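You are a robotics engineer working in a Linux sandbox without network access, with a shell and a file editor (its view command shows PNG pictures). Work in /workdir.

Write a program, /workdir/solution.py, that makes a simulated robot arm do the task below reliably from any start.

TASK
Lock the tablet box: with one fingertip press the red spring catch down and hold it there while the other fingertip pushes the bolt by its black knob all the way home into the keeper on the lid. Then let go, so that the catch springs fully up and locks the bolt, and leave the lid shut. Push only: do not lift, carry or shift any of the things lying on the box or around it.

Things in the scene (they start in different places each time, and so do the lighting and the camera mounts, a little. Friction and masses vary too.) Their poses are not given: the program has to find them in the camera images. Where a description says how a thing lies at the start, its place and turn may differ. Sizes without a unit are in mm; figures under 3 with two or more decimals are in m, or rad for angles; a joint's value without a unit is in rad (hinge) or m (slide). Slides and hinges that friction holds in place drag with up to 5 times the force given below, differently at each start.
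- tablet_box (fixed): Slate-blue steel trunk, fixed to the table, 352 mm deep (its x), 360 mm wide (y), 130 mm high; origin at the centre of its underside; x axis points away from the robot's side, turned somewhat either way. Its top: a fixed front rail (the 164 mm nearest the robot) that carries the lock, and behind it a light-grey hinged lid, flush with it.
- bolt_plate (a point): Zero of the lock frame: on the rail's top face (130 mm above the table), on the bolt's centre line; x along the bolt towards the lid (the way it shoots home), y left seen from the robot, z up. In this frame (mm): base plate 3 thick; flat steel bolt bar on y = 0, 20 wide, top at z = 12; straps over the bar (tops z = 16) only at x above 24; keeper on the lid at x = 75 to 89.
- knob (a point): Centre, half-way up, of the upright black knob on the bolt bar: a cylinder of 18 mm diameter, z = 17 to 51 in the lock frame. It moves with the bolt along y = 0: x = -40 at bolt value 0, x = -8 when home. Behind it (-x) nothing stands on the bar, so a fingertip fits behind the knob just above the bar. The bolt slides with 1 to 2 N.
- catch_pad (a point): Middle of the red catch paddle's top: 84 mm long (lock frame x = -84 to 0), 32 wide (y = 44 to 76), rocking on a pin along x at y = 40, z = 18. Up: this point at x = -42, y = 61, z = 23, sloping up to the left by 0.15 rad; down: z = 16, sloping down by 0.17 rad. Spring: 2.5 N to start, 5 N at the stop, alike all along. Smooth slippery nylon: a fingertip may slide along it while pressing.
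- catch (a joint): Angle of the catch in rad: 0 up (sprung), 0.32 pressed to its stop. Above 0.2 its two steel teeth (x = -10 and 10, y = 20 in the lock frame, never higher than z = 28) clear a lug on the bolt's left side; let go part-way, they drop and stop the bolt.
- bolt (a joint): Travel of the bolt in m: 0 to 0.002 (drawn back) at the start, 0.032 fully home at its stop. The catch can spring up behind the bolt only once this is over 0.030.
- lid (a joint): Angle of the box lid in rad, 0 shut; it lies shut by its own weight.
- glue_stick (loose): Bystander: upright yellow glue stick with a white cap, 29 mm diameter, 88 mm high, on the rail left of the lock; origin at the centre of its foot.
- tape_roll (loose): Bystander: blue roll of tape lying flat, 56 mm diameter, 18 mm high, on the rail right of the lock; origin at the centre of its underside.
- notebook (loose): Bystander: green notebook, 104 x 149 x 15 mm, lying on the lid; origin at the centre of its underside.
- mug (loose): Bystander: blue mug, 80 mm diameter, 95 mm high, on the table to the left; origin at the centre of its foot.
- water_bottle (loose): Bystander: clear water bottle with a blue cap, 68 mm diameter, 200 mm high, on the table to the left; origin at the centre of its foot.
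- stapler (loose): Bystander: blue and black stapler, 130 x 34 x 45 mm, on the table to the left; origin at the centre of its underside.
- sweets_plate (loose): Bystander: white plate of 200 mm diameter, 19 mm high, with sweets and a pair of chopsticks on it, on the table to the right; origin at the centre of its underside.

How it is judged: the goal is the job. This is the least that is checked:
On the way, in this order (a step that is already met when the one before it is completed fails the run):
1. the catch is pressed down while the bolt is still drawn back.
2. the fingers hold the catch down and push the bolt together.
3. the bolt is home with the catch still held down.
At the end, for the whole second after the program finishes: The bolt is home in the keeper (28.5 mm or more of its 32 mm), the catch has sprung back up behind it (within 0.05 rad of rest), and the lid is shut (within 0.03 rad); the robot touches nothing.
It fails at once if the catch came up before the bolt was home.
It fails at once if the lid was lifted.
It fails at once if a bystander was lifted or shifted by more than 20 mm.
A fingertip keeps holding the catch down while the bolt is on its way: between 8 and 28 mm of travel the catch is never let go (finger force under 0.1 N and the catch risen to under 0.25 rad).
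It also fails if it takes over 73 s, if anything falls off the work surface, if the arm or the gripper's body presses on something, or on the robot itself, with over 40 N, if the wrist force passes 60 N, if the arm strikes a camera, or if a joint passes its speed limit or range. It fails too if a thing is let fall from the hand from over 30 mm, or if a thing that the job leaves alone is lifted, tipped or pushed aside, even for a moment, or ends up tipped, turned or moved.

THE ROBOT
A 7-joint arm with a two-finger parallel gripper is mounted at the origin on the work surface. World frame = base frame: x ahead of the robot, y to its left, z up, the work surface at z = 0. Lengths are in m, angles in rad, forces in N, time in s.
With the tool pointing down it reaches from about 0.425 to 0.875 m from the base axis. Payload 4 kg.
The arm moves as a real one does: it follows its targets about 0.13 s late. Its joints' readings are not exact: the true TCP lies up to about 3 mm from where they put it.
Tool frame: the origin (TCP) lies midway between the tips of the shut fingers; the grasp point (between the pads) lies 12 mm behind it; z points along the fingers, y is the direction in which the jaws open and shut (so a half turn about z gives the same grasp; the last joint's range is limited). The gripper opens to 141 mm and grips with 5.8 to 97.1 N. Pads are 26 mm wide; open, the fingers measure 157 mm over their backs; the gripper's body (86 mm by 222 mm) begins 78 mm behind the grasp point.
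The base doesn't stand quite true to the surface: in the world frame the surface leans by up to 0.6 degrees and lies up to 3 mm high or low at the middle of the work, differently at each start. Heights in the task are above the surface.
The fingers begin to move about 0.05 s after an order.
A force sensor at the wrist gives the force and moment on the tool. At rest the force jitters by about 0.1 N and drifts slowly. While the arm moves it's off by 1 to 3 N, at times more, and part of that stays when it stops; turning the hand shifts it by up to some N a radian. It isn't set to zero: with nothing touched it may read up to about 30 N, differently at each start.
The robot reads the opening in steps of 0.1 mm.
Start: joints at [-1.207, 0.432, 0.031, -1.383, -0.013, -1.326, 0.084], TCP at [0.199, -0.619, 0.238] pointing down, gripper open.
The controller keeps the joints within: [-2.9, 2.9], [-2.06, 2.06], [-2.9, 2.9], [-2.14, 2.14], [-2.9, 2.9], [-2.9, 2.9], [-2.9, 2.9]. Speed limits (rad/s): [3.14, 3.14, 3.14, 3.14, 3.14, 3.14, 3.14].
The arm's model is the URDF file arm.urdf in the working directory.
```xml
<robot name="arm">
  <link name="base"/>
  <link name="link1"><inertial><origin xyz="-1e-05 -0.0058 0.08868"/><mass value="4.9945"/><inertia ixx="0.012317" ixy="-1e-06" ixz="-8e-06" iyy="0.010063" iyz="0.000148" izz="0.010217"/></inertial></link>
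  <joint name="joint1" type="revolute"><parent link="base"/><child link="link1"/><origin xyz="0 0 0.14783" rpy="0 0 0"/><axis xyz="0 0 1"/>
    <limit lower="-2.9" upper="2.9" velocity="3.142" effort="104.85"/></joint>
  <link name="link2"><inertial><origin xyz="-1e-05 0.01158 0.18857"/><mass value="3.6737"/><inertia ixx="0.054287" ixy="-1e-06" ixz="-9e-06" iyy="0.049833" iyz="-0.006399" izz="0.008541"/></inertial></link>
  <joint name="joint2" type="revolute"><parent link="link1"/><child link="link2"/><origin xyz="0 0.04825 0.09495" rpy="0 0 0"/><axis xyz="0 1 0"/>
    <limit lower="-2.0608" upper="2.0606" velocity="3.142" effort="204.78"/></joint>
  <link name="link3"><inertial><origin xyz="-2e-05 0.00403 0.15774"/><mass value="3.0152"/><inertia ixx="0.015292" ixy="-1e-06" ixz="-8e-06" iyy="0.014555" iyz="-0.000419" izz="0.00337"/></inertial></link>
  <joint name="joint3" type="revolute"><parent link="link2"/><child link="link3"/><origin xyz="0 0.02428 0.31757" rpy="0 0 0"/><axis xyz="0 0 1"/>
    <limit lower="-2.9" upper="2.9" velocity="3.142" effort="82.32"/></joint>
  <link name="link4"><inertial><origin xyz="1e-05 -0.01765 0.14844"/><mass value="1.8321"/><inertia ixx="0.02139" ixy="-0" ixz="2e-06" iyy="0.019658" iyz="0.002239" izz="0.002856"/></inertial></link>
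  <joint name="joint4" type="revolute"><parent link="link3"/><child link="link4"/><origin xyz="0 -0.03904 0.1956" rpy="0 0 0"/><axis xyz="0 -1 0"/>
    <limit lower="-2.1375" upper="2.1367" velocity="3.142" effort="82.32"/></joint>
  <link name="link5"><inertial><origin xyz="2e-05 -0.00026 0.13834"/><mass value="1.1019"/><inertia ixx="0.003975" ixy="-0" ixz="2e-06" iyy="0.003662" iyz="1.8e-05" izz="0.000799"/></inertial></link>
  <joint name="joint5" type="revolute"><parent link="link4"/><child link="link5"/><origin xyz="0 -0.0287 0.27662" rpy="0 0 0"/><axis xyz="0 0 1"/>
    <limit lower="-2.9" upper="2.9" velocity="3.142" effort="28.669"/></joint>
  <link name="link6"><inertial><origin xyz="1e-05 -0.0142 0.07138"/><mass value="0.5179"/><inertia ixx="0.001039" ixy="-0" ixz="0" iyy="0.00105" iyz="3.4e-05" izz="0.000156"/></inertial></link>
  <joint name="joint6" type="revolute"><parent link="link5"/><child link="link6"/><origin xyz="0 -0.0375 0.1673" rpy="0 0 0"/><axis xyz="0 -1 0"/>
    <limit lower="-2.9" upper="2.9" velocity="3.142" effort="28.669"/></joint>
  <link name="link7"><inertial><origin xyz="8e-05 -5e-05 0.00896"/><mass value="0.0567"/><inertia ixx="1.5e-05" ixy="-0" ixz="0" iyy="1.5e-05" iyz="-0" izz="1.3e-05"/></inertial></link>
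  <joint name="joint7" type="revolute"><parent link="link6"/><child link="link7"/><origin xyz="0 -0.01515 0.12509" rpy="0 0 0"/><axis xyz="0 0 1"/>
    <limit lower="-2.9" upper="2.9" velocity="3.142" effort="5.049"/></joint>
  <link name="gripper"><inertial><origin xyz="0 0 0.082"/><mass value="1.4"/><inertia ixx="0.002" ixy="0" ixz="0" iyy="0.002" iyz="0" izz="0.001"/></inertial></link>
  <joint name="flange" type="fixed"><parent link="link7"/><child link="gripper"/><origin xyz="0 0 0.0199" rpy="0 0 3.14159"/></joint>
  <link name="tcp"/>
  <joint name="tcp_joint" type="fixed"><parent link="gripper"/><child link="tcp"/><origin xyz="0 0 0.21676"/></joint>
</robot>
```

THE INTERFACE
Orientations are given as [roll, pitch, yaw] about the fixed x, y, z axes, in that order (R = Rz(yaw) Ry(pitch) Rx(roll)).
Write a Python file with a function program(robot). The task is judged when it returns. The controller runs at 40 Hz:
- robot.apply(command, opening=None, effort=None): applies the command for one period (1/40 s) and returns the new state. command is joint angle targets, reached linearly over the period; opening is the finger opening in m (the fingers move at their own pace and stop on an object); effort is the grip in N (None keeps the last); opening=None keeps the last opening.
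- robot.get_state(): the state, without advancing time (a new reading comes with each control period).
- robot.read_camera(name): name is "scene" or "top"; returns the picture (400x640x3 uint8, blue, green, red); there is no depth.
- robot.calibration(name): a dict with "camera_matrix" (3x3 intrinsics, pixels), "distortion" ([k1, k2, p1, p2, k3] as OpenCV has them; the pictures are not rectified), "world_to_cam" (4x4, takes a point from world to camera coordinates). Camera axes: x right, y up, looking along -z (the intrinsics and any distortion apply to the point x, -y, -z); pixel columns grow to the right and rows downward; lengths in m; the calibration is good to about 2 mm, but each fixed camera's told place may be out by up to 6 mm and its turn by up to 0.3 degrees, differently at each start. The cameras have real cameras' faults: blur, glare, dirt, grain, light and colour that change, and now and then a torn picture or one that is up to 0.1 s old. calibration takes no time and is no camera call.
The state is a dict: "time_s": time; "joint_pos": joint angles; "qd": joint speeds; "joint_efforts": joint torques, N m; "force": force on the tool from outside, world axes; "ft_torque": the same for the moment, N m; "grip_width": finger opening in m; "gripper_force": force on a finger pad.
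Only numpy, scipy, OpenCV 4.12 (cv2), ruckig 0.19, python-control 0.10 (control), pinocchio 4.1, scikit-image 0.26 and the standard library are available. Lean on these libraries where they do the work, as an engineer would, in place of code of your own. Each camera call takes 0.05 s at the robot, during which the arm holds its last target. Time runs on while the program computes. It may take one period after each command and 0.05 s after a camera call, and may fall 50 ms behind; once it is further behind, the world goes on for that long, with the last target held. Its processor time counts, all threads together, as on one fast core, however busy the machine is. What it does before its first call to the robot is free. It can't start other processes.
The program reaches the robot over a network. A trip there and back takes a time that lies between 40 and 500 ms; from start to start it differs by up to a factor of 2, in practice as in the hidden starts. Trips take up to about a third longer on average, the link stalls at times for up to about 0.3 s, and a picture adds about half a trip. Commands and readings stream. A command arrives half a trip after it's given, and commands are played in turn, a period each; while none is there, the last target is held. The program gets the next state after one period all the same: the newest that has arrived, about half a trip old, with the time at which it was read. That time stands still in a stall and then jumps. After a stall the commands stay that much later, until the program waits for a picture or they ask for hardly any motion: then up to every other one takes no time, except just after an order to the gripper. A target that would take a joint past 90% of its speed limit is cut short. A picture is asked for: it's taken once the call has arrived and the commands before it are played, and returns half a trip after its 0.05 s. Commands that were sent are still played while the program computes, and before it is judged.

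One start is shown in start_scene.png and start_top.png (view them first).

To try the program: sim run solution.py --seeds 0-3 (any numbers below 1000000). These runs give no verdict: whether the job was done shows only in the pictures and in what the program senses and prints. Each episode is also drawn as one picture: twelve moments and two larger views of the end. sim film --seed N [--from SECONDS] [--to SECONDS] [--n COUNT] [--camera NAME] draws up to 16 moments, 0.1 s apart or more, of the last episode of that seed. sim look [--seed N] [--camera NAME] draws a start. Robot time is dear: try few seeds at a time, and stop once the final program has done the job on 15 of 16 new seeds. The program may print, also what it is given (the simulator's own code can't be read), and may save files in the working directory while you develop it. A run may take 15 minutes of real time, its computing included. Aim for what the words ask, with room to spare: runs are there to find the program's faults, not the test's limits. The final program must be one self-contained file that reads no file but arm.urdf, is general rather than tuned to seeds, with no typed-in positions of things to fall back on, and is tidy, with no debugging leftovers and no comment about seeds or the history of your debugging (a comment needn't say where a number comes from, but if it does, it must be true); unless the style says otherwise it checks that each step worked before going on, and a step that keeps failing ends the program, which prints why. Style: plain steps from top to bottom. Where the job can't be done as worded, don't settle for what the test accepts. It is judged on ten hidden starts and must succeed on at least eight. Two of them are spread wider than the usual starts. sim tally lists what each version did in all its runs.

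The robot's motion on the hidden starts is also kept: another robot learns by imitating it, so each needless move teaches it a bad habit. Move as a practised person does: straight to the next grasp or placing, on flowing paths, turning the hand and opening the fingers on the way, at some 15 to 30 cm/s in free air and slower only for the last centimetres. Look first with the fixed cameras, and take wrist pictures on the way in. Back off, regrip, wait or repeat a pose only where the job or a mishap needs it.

View /workdir/start_scene.png

View /workdir/start_top.png

```bash
cd /workdir; ls -la; sim --help; sim run --help; sim look --help; sim film --help; cat arm.urdf | head -50; nproc
```

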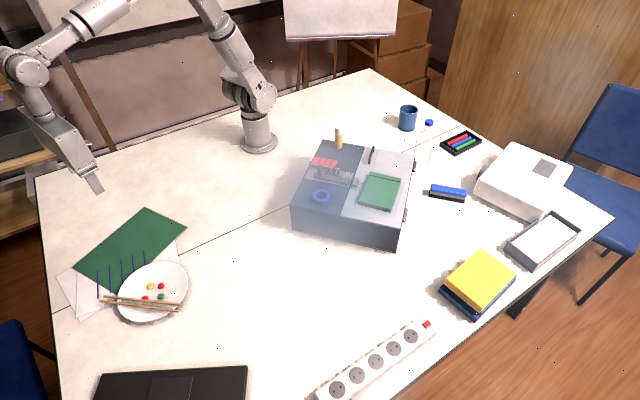

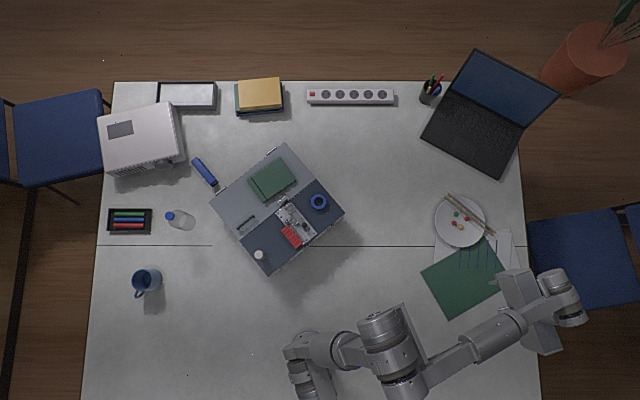

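```text
total 684
drwxr-xr-x  3 agent agent   4096 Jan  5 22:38 .
drwxr-xr-x 23 root  root    4096 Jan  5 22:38 ..
-rw-r--r--  1 agent agent   3473 Jan  1  1970 arm.urdf
drwxr-xr-x  2 agent agent   4096 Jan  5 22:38 pics
-rw-r--r--  1 agent agent 322183 Jan  1  1970 start_scene.png
-rw-r--r--  1 agent agent 358662 Jan  1  1970 start_top.png
usage: sim [-h] {run,look,film,tally} ...

positional arguments:
  {run,look,film,tally}

options:
  -h, --help            show this help message and exit
usage: sim run [-h] [--seeds SEEDS] [--film] program

positional arguments:
  program

options:
  -h, --help     show this help message and exit
  --seeds SEEDS
  --film
usage: sim look [-h] [--seed SEED] [--camera CAMERA]

options:
  -h, --help       show this help message and exit
  --seed SEED
  --camera CAMERA
usage: sim film [-h] [--seed SEED] [--from START] [--to STOP] [--n N]
                [--camera CAMERA]

options:
  -h, --help       show this help message and exit
  --seed SEED
  --from START
  --to STOP
  --n N
  --camera CAMERA
<robot name="arm">
  <link name="base"/>
  <link name="link1"><inertial><origin xyz="-1e-05 -0.0058 0.08868"/><mass value="4.9945"/><inertia ixx="0.012317" ixy="-1e-06" ixz="-8e-06" iyy="0.010063" iyz="0.000148" izz="0.010217"/></inertial></link>
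  <joint name="joint1" type="revolute"><parent link="base"/><child link="link1"/><origin xyz="0 0 0.14783" rpy="0 0 0"/><axis xyz="0 0 1"/>
    <limit lower="-2.9" upper="2.9" velocity="3.142" effort="104.85"/></joint>
  <link name="link2"><inertial><origin xyz="-1e-05 0.01158 0.18857"/><mass value="3.6737"/><inertia ixx="0.054287" ixy="-1e-06" ixz="-9e-06" iyy="0.049833" iyz="-0.006399" izz="0.008541"/></inertial></link>
  <joint name="joint2" type="revolute"><parent link="link1"/><child link="link2"/><origin xyz="0 0.04825 0.09495" rpy="0 0 0"/><axis xyz="0 1 0"/>
    <limit lower="-2.0608" upper="2.0606" velocity="3.142" effort="204.78"/></joint>
  <link name="link3"><inertial><origin xyz="-2e-05 0.00403 0.15774"/><mass value="3.0152"/><inertia ixx="0.015292" ixy="-1e-06" ixz="-8e-06" iyy="0.014555" iyz="-0.000419" izz="0.00337"/></inertial></link>
  <joint name="joint3" type="revolute"><parent link="link2"/><child link="link3"/><origin xyz="0 0.02428 0.31757" rpy="0 0 0"/><axis xyz="0 0 1"/>
    <limit lower="-2.9" upper="2.9" velocity="3.142" effort="82.32"/></joint>
  <link name="link4"><inertial><origin xyz="1e-05 -0.01765 0.14844"/><mass value="1.8321"/><inertia ixx="0.02139" ixy="-0" ixz="2e-06" iyy="0.019658" iyz="0.002239" izz="0.002856"/></inertial></link>
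  <joint name="joint4" type="revolute"><parent link="link3"/><child link="link4"/><origin xyz="0 -0.03904 0.1956" rpy="0 0 0"/><axis xyz="0 -1 0"/>
    <limit lower="-2.1375" upper="2.1367" velocity="3.142" effort="82.32"/></joint>
  <link name="link5"><inertial><origin xyz="2e-05 -0.00026 0.13834"/><mass value="1.1019"/><inertia ixx="0.003975" ixy="-0" ixz="2e-06" iyy="0.003662" iyz="1.8e-05" izz="0.000799"/></inertial></link>
  <joint name="joint5" type="revolute"><parent link="link4"/><child link="link5"/><origin xyz="0 -0.0287 0.27662" rpy="0 0 0"/><axis xyz="0 0 1"/>
    <limit lower="-2.9" upper="2.9" velocity="3.142" effort="28.669"/></joint>
  <link name="link6"><inertial><origin xyz="1e-05 -0.0142 0.07138"/><mass value="0.5179"/><inertia ixx="0.001039" ixy="-0" ixz="0" iyy="0.00105" iyz="3.4e-05" izz="0.000156"/></inertial></link>
  <joint name="joint6" type="revolute"><parent link="link5"/><child link="link6"/><origin xyz="0 -0.0375 0.1673" rpy="0 0 0"/><axis xyz="0 -1 0"/>
    <limit lower="-2.9" upper="2.9" velocity="3.142" effort="28.669"/></joint>
  <link name="link7"><inertial><origin xyz="8e-05 -5e-05 0.00896"/><mass value="0.0567"/><inertia ixx="1.5e-05" ixy="-0" ixz="0" iyy="1.5e-05" iyz="-0" izz="1.3e-05"/></inertial></link>
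  <joint name="joint7" type="revolute"><parent link="link6"/><child link="link7"/><origin xyz="0 -0.01515 0.12509" rpy="0 0 0"/><axis xyz="0 0 1"/>
    <limit lower="-2.9" upper="2.9" velocity="3.142" effort="5.049"/></joint>
  <link name="gripper"><inertial><origin xyz="0 0 0.082"/><mass value="1.4"/><inertia ixx="0.002" ixy="0" ixz="0" iyy="0.002" iyz="0" izz="0.001"/></inertial></link>
  <joint name="flange" type="fixed"><parent link="link7"/><child link="gripper"/><origin xyz="0 0 0.0199" rpy="0 0 3.14159"/></joint>
  <link name="tcp"/>
  <joint name="tcp_joint" type="fixed"><parent link="gripper"/><child link="tcp"/><origin xyz="0 0 0.21676"/></joint>
</robot>4
```

```bash
cd /workdir; ls pics; sim tally; python3 -c "
import cv2
a=cv2.imread('start_top.png')[135:285,200:350];b=cv2.imread('start_scene.png')[115:265,275:425]
cv2.imwrite('z.png',cv2.hconcat([cv2.resize(x,None,fx=6,fy=6,interpolation=cv2.INTER_CUBIC) for x in (a,b)]))"
```

View /workdir/z.png

```text
no runs yet
```

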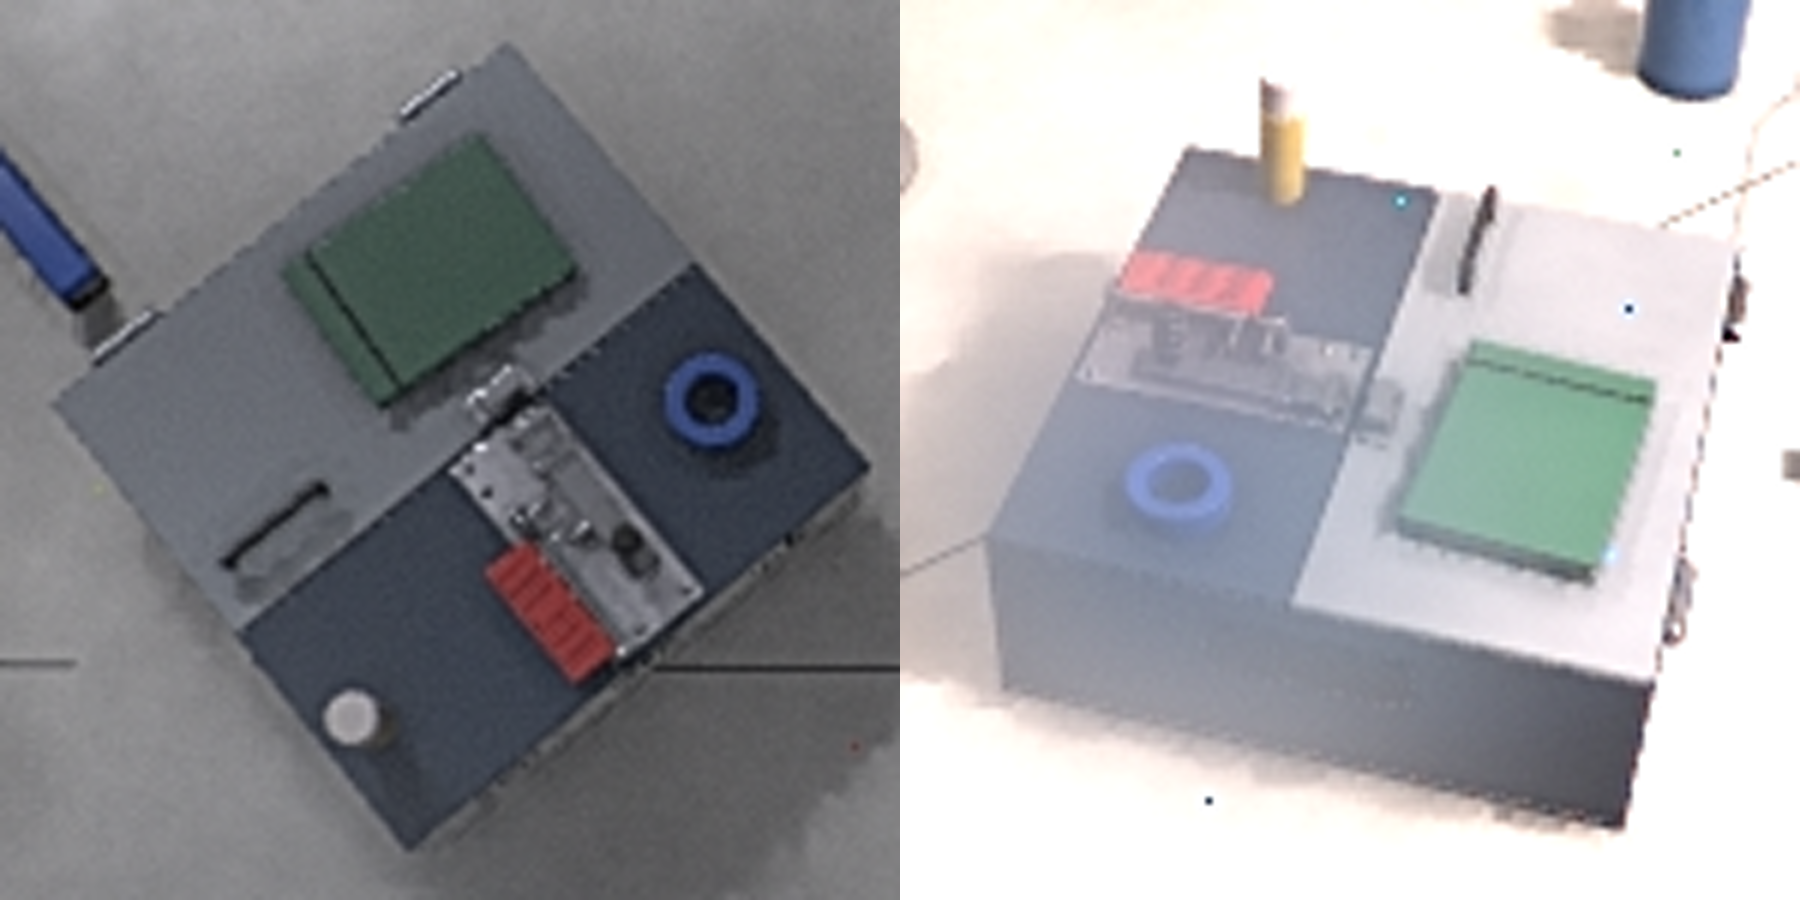

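```bash
cd /workdir; mkdir -p data; cat > grab.py <<'E'
import numpy as np, pickle, os
def program(robot):
    d={n:dict(cal=robot.calibration(n),im=[]) for n in("top","scene")}
    ts=[robot.get_state()["time_s"]]
    for k in range(2):
        for n in d:
            d[n]["im"].append(robot.read_camera(n)); ts.append(robot.get_state()["time_s"])
    key="%08d"%int(abs(np.array(d["top"]["cal"]["world_to_cam"])[0,3])*1e8)
    print(key,np.round(ts,2))
    pickle.dump(d,open(f"data/{key}.pkl","wb"))
    if len(os.listdir("data"))<2: print(robot.get_state(),d["top"]["cal"],d["scene"]["cal"])
E
time sim run grab.py --seeds 0-7; ls data pics
```

```text
seed 0: ran (2.53 s)
  peaks (forces smoothed over 0.04 s; joint_speed as a share of its limit): {'wrist_N': 0.05, 'joint_speed': 0.0}
  printed:
    02799099 [0.   0.22 0.53 0.84 1.15]
    {'time_s': 1.15, 'joint_pos': array([-1.20379926,  0.43248886,  0.03411811, -1.38329984, -0.00982243,
           -1.3270761 ,  0.08569111]), 'qd': array([ 0.00161435, -0.00106891, -0.00078493,  0.00148535,  0.00191971,
            0.00044695, -0.00095452]), 'joint_efforts': array([ -0.11784268, -43.76787288,  -2.02200197,  18.86253644,
            -1.24787452,  -0.09127449,  -0.04907939]), 'force': array([  9.37055679,  18.31987557, -30.93452276]), 'ft_torque': array([ 0.63446222, -0.0026204 ,  0.17809503]), 'gripper_force': 0.0, 'grip_width': 0.14055600000000001} {'camera_matrix': array([[391.31,   0.  , 316.67],
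           [  0.  , 390.74, 197.13],
           [  0.  ,   0.  ,   1.  ]]), 'distortion': array([-0.05383,  0.0624 ,  0.00013,  0.00065, -0.02057]), 'world_to_cam': array([[-0.00729187, -0.99996271, -0.00462646, -0.02799099],
           [ 0.98193946, -0.00803499,  0.18902469, -0.57818051],
           [-0.18905482, -0.00316456,  0.98196144, -1.44750518],
           [ 0.        ,  0.        ,  0.        ,  1.        ]])} {'camera_matrix': array([[359.5       ,   0.        , 327.53888889],
           [  0.        , 359.11111111, 200.        ],
           [  0.        ,   0.        ,   1.        ]]), 'distortion': array([-5.457e-02,  6.415e-02,  2.800e-04, -1.000e-05, -2.073e-02]), 'world_to_cam': array([[ 0.54063398,  0.84122369,  0.00759017, -0.28522323],
           [-0.61283376,  0.38764025,  0.68859989,  0.26562371],
           [ 0.57632429, -0.37693201,  0.72510177, -1.56274943],
           [ 0.        ,  0.        ,  0.        ,  1.        ]])}
seed 1: ran (2.55 s)
  peaks (forces smoothed over 0.04 s; joint_speed as a share of its limit): {'wrist_N': 0.27, 'joint_speed': 0.0}
  printed:
    00398449 [0.   0.22 0.53 0.86 1.17]
seed 2: ran (2.67 s)
  peaks (forces smoothed over 0.04 s; joint_speed as a share of its limit): {'wrist_N': 0.26, 'joint_speed': 0.0}
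  printed:
    04065326 [0.   0.25 0.59 0.93 1.27]
seed 3: ran (2.62 s)
  peaks (forces smoothed over 0.04 s; joint_speed as a share of its limit): {'wrist_N': 0.86, 'joint_speed': 0.0}
  printed:
    01937873 [0.   0.23 0.57 0.89 1.23]
seed 4: ran (2.98 s)
  peaks (forces smoothed over 0.04 s; joint_speed as a share of its limit): {'wrist_N': 0.08, 'joint_speed': 0.0}
  printed:
    01898829 [0.   0.3  0.72 1.13 1.55]
seed 5: ran (2.9 s)
  peaks (forces smoothed over 0.04 s; joint_speed as a share of its limit): {'wrist_N': 0.24, 'joint_speed': 0.0}
  printed:
    02097613 [0.   0.28 0.68 1.08 1.48]
seed 6: ran (2.93 s)
  peaks (forces smoothed over 0.04 s; joint_speed as a share of its limit): {'wrist_N': 0.82, 'joint_speed': 0.0}
  printed:
    04256149 [0.   0.29 0.7  1.11 1.52]
seed 7: ran (3.07 s)
  peaks (forces smoothed over 0.04 s; joint_speed as a share of its limit): {'wrist_N': 0.49, 'joint_speed': 0.0}
  printed:
    02375991 [0.   0.32 0.76 1.2  1.64]
8 run
data:
00398449.pkl
01898829.pkl
01937873.pkl
02097613.pkl
02375991.pkl
02799099.pkl
04065326.pkl
04256149.pkl

pics:

real	0m9.732s
user	0m0.033s
sys	0m0.000s
```

```bash
cd /workdir/data; i=0; for k in 02799099 00398449 04065326 01937873 01898829 02097613 04256149 02375991; do [ -f $k.pkl ] && mv $k.pkl s$i.pkl; i=$((i+1)); done; cd ..; python3 -c "
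import cv2,pickle,numpy as np
D=[pickle.load(open(f'data/s{i}.pkl','rb')) for i in range(8)]
for n in('top','scene'):
    im=[d[n]['im'][0] for d in D]+[D[0][n]['im'][1]]
    cv2.imwrite(n+'_all.png',cv2.vconcat([cv2.hconcat(im[i:i+3]) for i in (0,3,6)]))
    for d in D: print(n,np.linalg.inv(d[n]['cal']['world_to_cam'])[:3,3].round(3), d[n]['cal']['camera_matrix'][[0,0,1],[0,2,2]])
"; ls -R /workdir | head -40
```

View /workdir/top_all.png

View /workdir/scene_all.png

```text
top [ 0.294 -0.037  1.531] [391.31 316.67 197.13]
top [ 0.289 -0.017  1.551] [391.31 316.67 197.13]
top [ 0.285 -0.012  1.553] [391.31 316.67 197.13]
top [ 0.285 -0.022  1.55 ] [391.31 316.67 197.13]
top [ 0.286 -0.028  1.557] [391.31 316.67 197.13]
top [ 0.286 -0.02   1.539] [391.31 316.67 197.13]
top [ 0.324 -0.035  1.547] [391.31 316.67 197.13]
top [ 0.266 -0.04   1.533] [391.31 316.67 197.13]
scene [ 1.218 -0.452  0.952] [359.5        327.53888889 200.        ]
scene [ 1.228 -0.468  0.908] [359.5        327.53888889 200.        ]
scene [ 1.235 -0.447  0.936] [359.5        327.53888889 200.        ]
scene [ 1.227 -0.459  0.942] [359.5        327.53888889 200.        ]
scene [ 1.239 -0.429  0.939] [359.5        327.53888889 200.        ]
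scene [ 1.224 -0.467  0.933] [359.5        327.53888889 200.        ]
scene [ 1.226 -0.454  0.942] [359.5        327.53888889 200.        ]
scene [ 1.207 -0.471  0.914] [359.5        327.53888889 200.        ]
/workdir:
arm.urdf
data
grab.py
pics
scene_all.png
start_scene.png
start_top.png
top_all.png
z.png

/workdir/data:
s0.pkl
s1.pkl
s2.pkl
s3.pkl
s4.pkl
s5.pkl
s6.pkl
s7.pkl

/workdir/pics:
```

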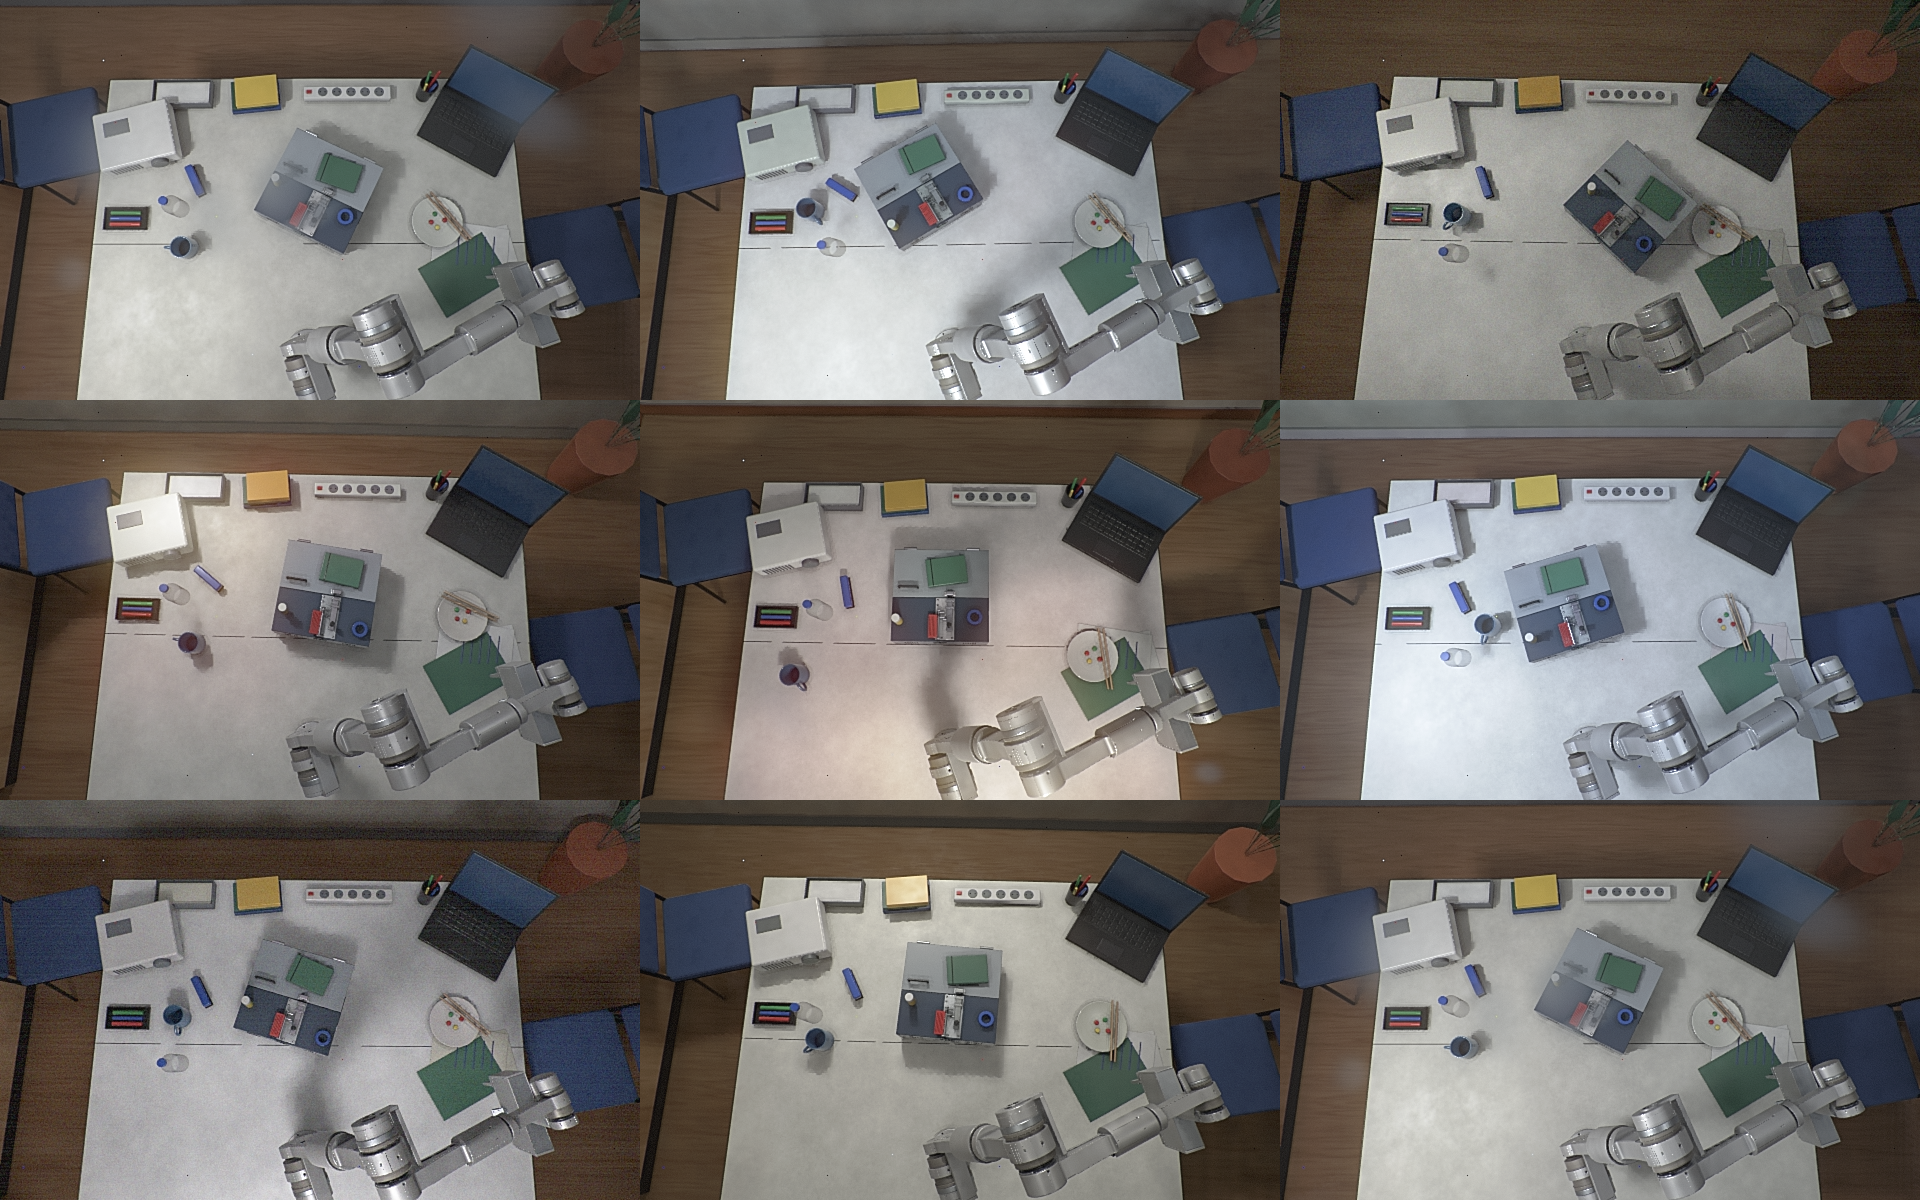

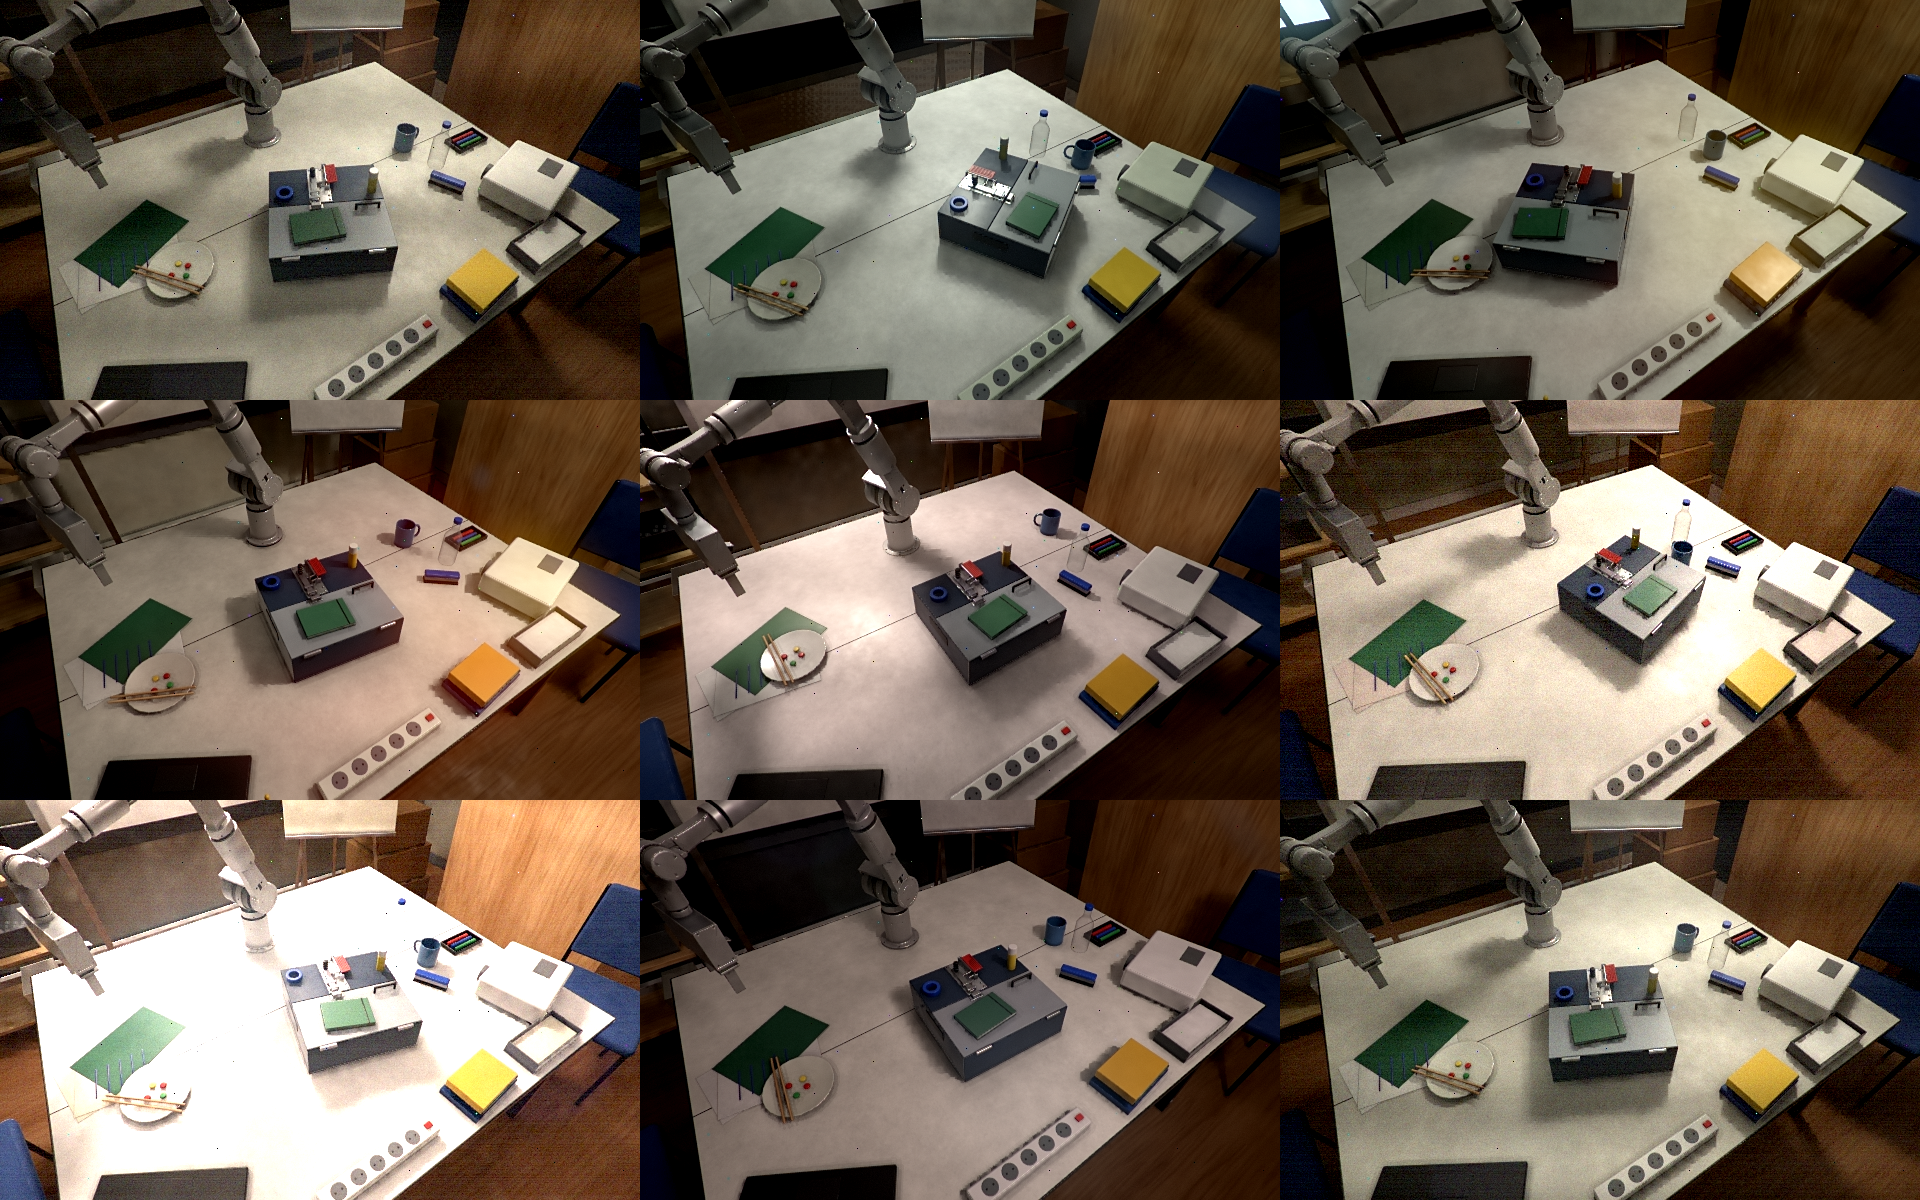

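```bash
cd /workdir; cat > v0.py <<'E'
import numpy as np, cv2, pickle
class Cam:
    def __init__(s,c):
        s.K=np.array(c["camera_matrix"]);s.d=np.array(c["distortion"]);T=np.diag([1,-1,-1,1.])@np.array(c["world_to_cam"]);s.R=T[:3,:3];s.t=T[:3,3];s.c=-s.R.T@s.t
    def proj(s,P):
        p=P@s.R.T+s.t;x=p[...,0]/p[...,2];y=p[...,1]/p[...,2];r=x*x+y*y;k1,k2,p1,p2,k3=s.d
        g=1+r*(k1+r*(k2+r*k3))
        return np.stack([(x*g+2*p1*x*y+p2*(r+2*x*x))*s.K[0,0]+s.K[0,2],(y*g+p1*(r+2*y*y)+2*p2*x*y)*s.K[1,1]+s.K[1,2]],-1)
    def samp(s,im,P,it=cv2.INTER_CUBIC): return cv2.remap(im,s.proj(P).astype(np.float32),None,it)
def Rz(a): return np.array([[np.cos(a),-np.sin(a),0],[np.sin(a),np.cos(a),0],[0,0,1]])
def coarse(cam,im):
    X,Y=np.meshgrid(np.arange(.3,.85,.002),np.arange(-.4,.4,.002),indexing='ij');P=np.stack([X,Y,X*0+.153],-1)
    r=cam.samp(im,P).astype(float);red=(r[...,2]-r[...,:2].max(-1))/(r[...,2]+10)
    n,l,st,_=cv2.connectedComponentsWithStats((red>.25).astype(np.uint8));k=1+st[1:,4].argmax()
    p=P[l==k];c=p.mean(0);w,v=np.linalg.eigh(np.cov(p[:,:2].T));a=np.arctan(v[1,1]/v[0,1])
    return c-Rz(a)@[-.042,.060,.023],a,np.sqrt(12*w)
if __name__=="__main__":
    out=[]
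    for i in range(8):
        d=pickle.load(open(f'data/s{i}.pkl','rb'));cam=Cam(d['top']['cal']);im=np.mean(d['top']['im'],0).astype(np.uint8)
        o,a,sz=coarse(cam,im);print(o,np.degrees(a),sz)
        X,Y=np.meshgrid(np.arange(.32,-.16,-.001),np.arange(.24,-.24,-.001),indexing='ij')
        v=cam.samp(im,np.stack([X,Y,X*0],-1)@Rz(a).T+o);v=cv2.convertScaleAbs(v,alpha=1.3)
        v[::40,::4]=(0,255,255);v[::4,::40]=(0,255,255);out.append(v)
    cv2.imwrite('z.png',cv2.vconcat([cv2.hconcat(out[:4]),cv2.hconcat(out[4:])]))
E
python3 v0.py; python3 -c "
import cv2,pickle,numpy as np
d=pickle.load(open('data/s3.pkl','rb'));e=pickle.load(open('data/s6.pkl','rb'))
a=d['top']['im'][0][245:365,475:595];b=e['scene']['im'][0][90:210,10:130]
cv2.imwrite('z2.png',cv2.hconcat([cv2.resize(x,None,fx=7,fy=7,interpolation=cv2.INTER_CUBIC) for x in (a,b)]))"
```

View /workdir/z.png

View /workdir/z2.png

```text
[ 0.50422819 -0.0451441   0.13      ] -44.51023875272652 [0.02039702 0.04867775]
[0.56479658 0.05952866 0.13      ] 29.620182525740102 [0.03223623 0.08519372]
[ 0.46189001 -0.12779142  0.13      ] -43.0160048597303 [0.03268383 0.08568315]
[ 0.48133607 -0.06902627  0.13      ] -8.075331185916134 [0.03207225 0.08588796]
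[0.49581056 0.01275169 0.13      ] -0.27831484954551916 [0.03539582 0.08916788]
[0.47482528 0.03877161 0.13      ] 16.49538859448783 [0.02793391 0.08105415]
[0.48835638 0.03611866 0.13      ] -16.038726553932577 [0.034211   0.08911102]
[ 0.49963419 -0.01301743  0.13      ] -3.815101510622268 [0.03447933 0.08813898]
```

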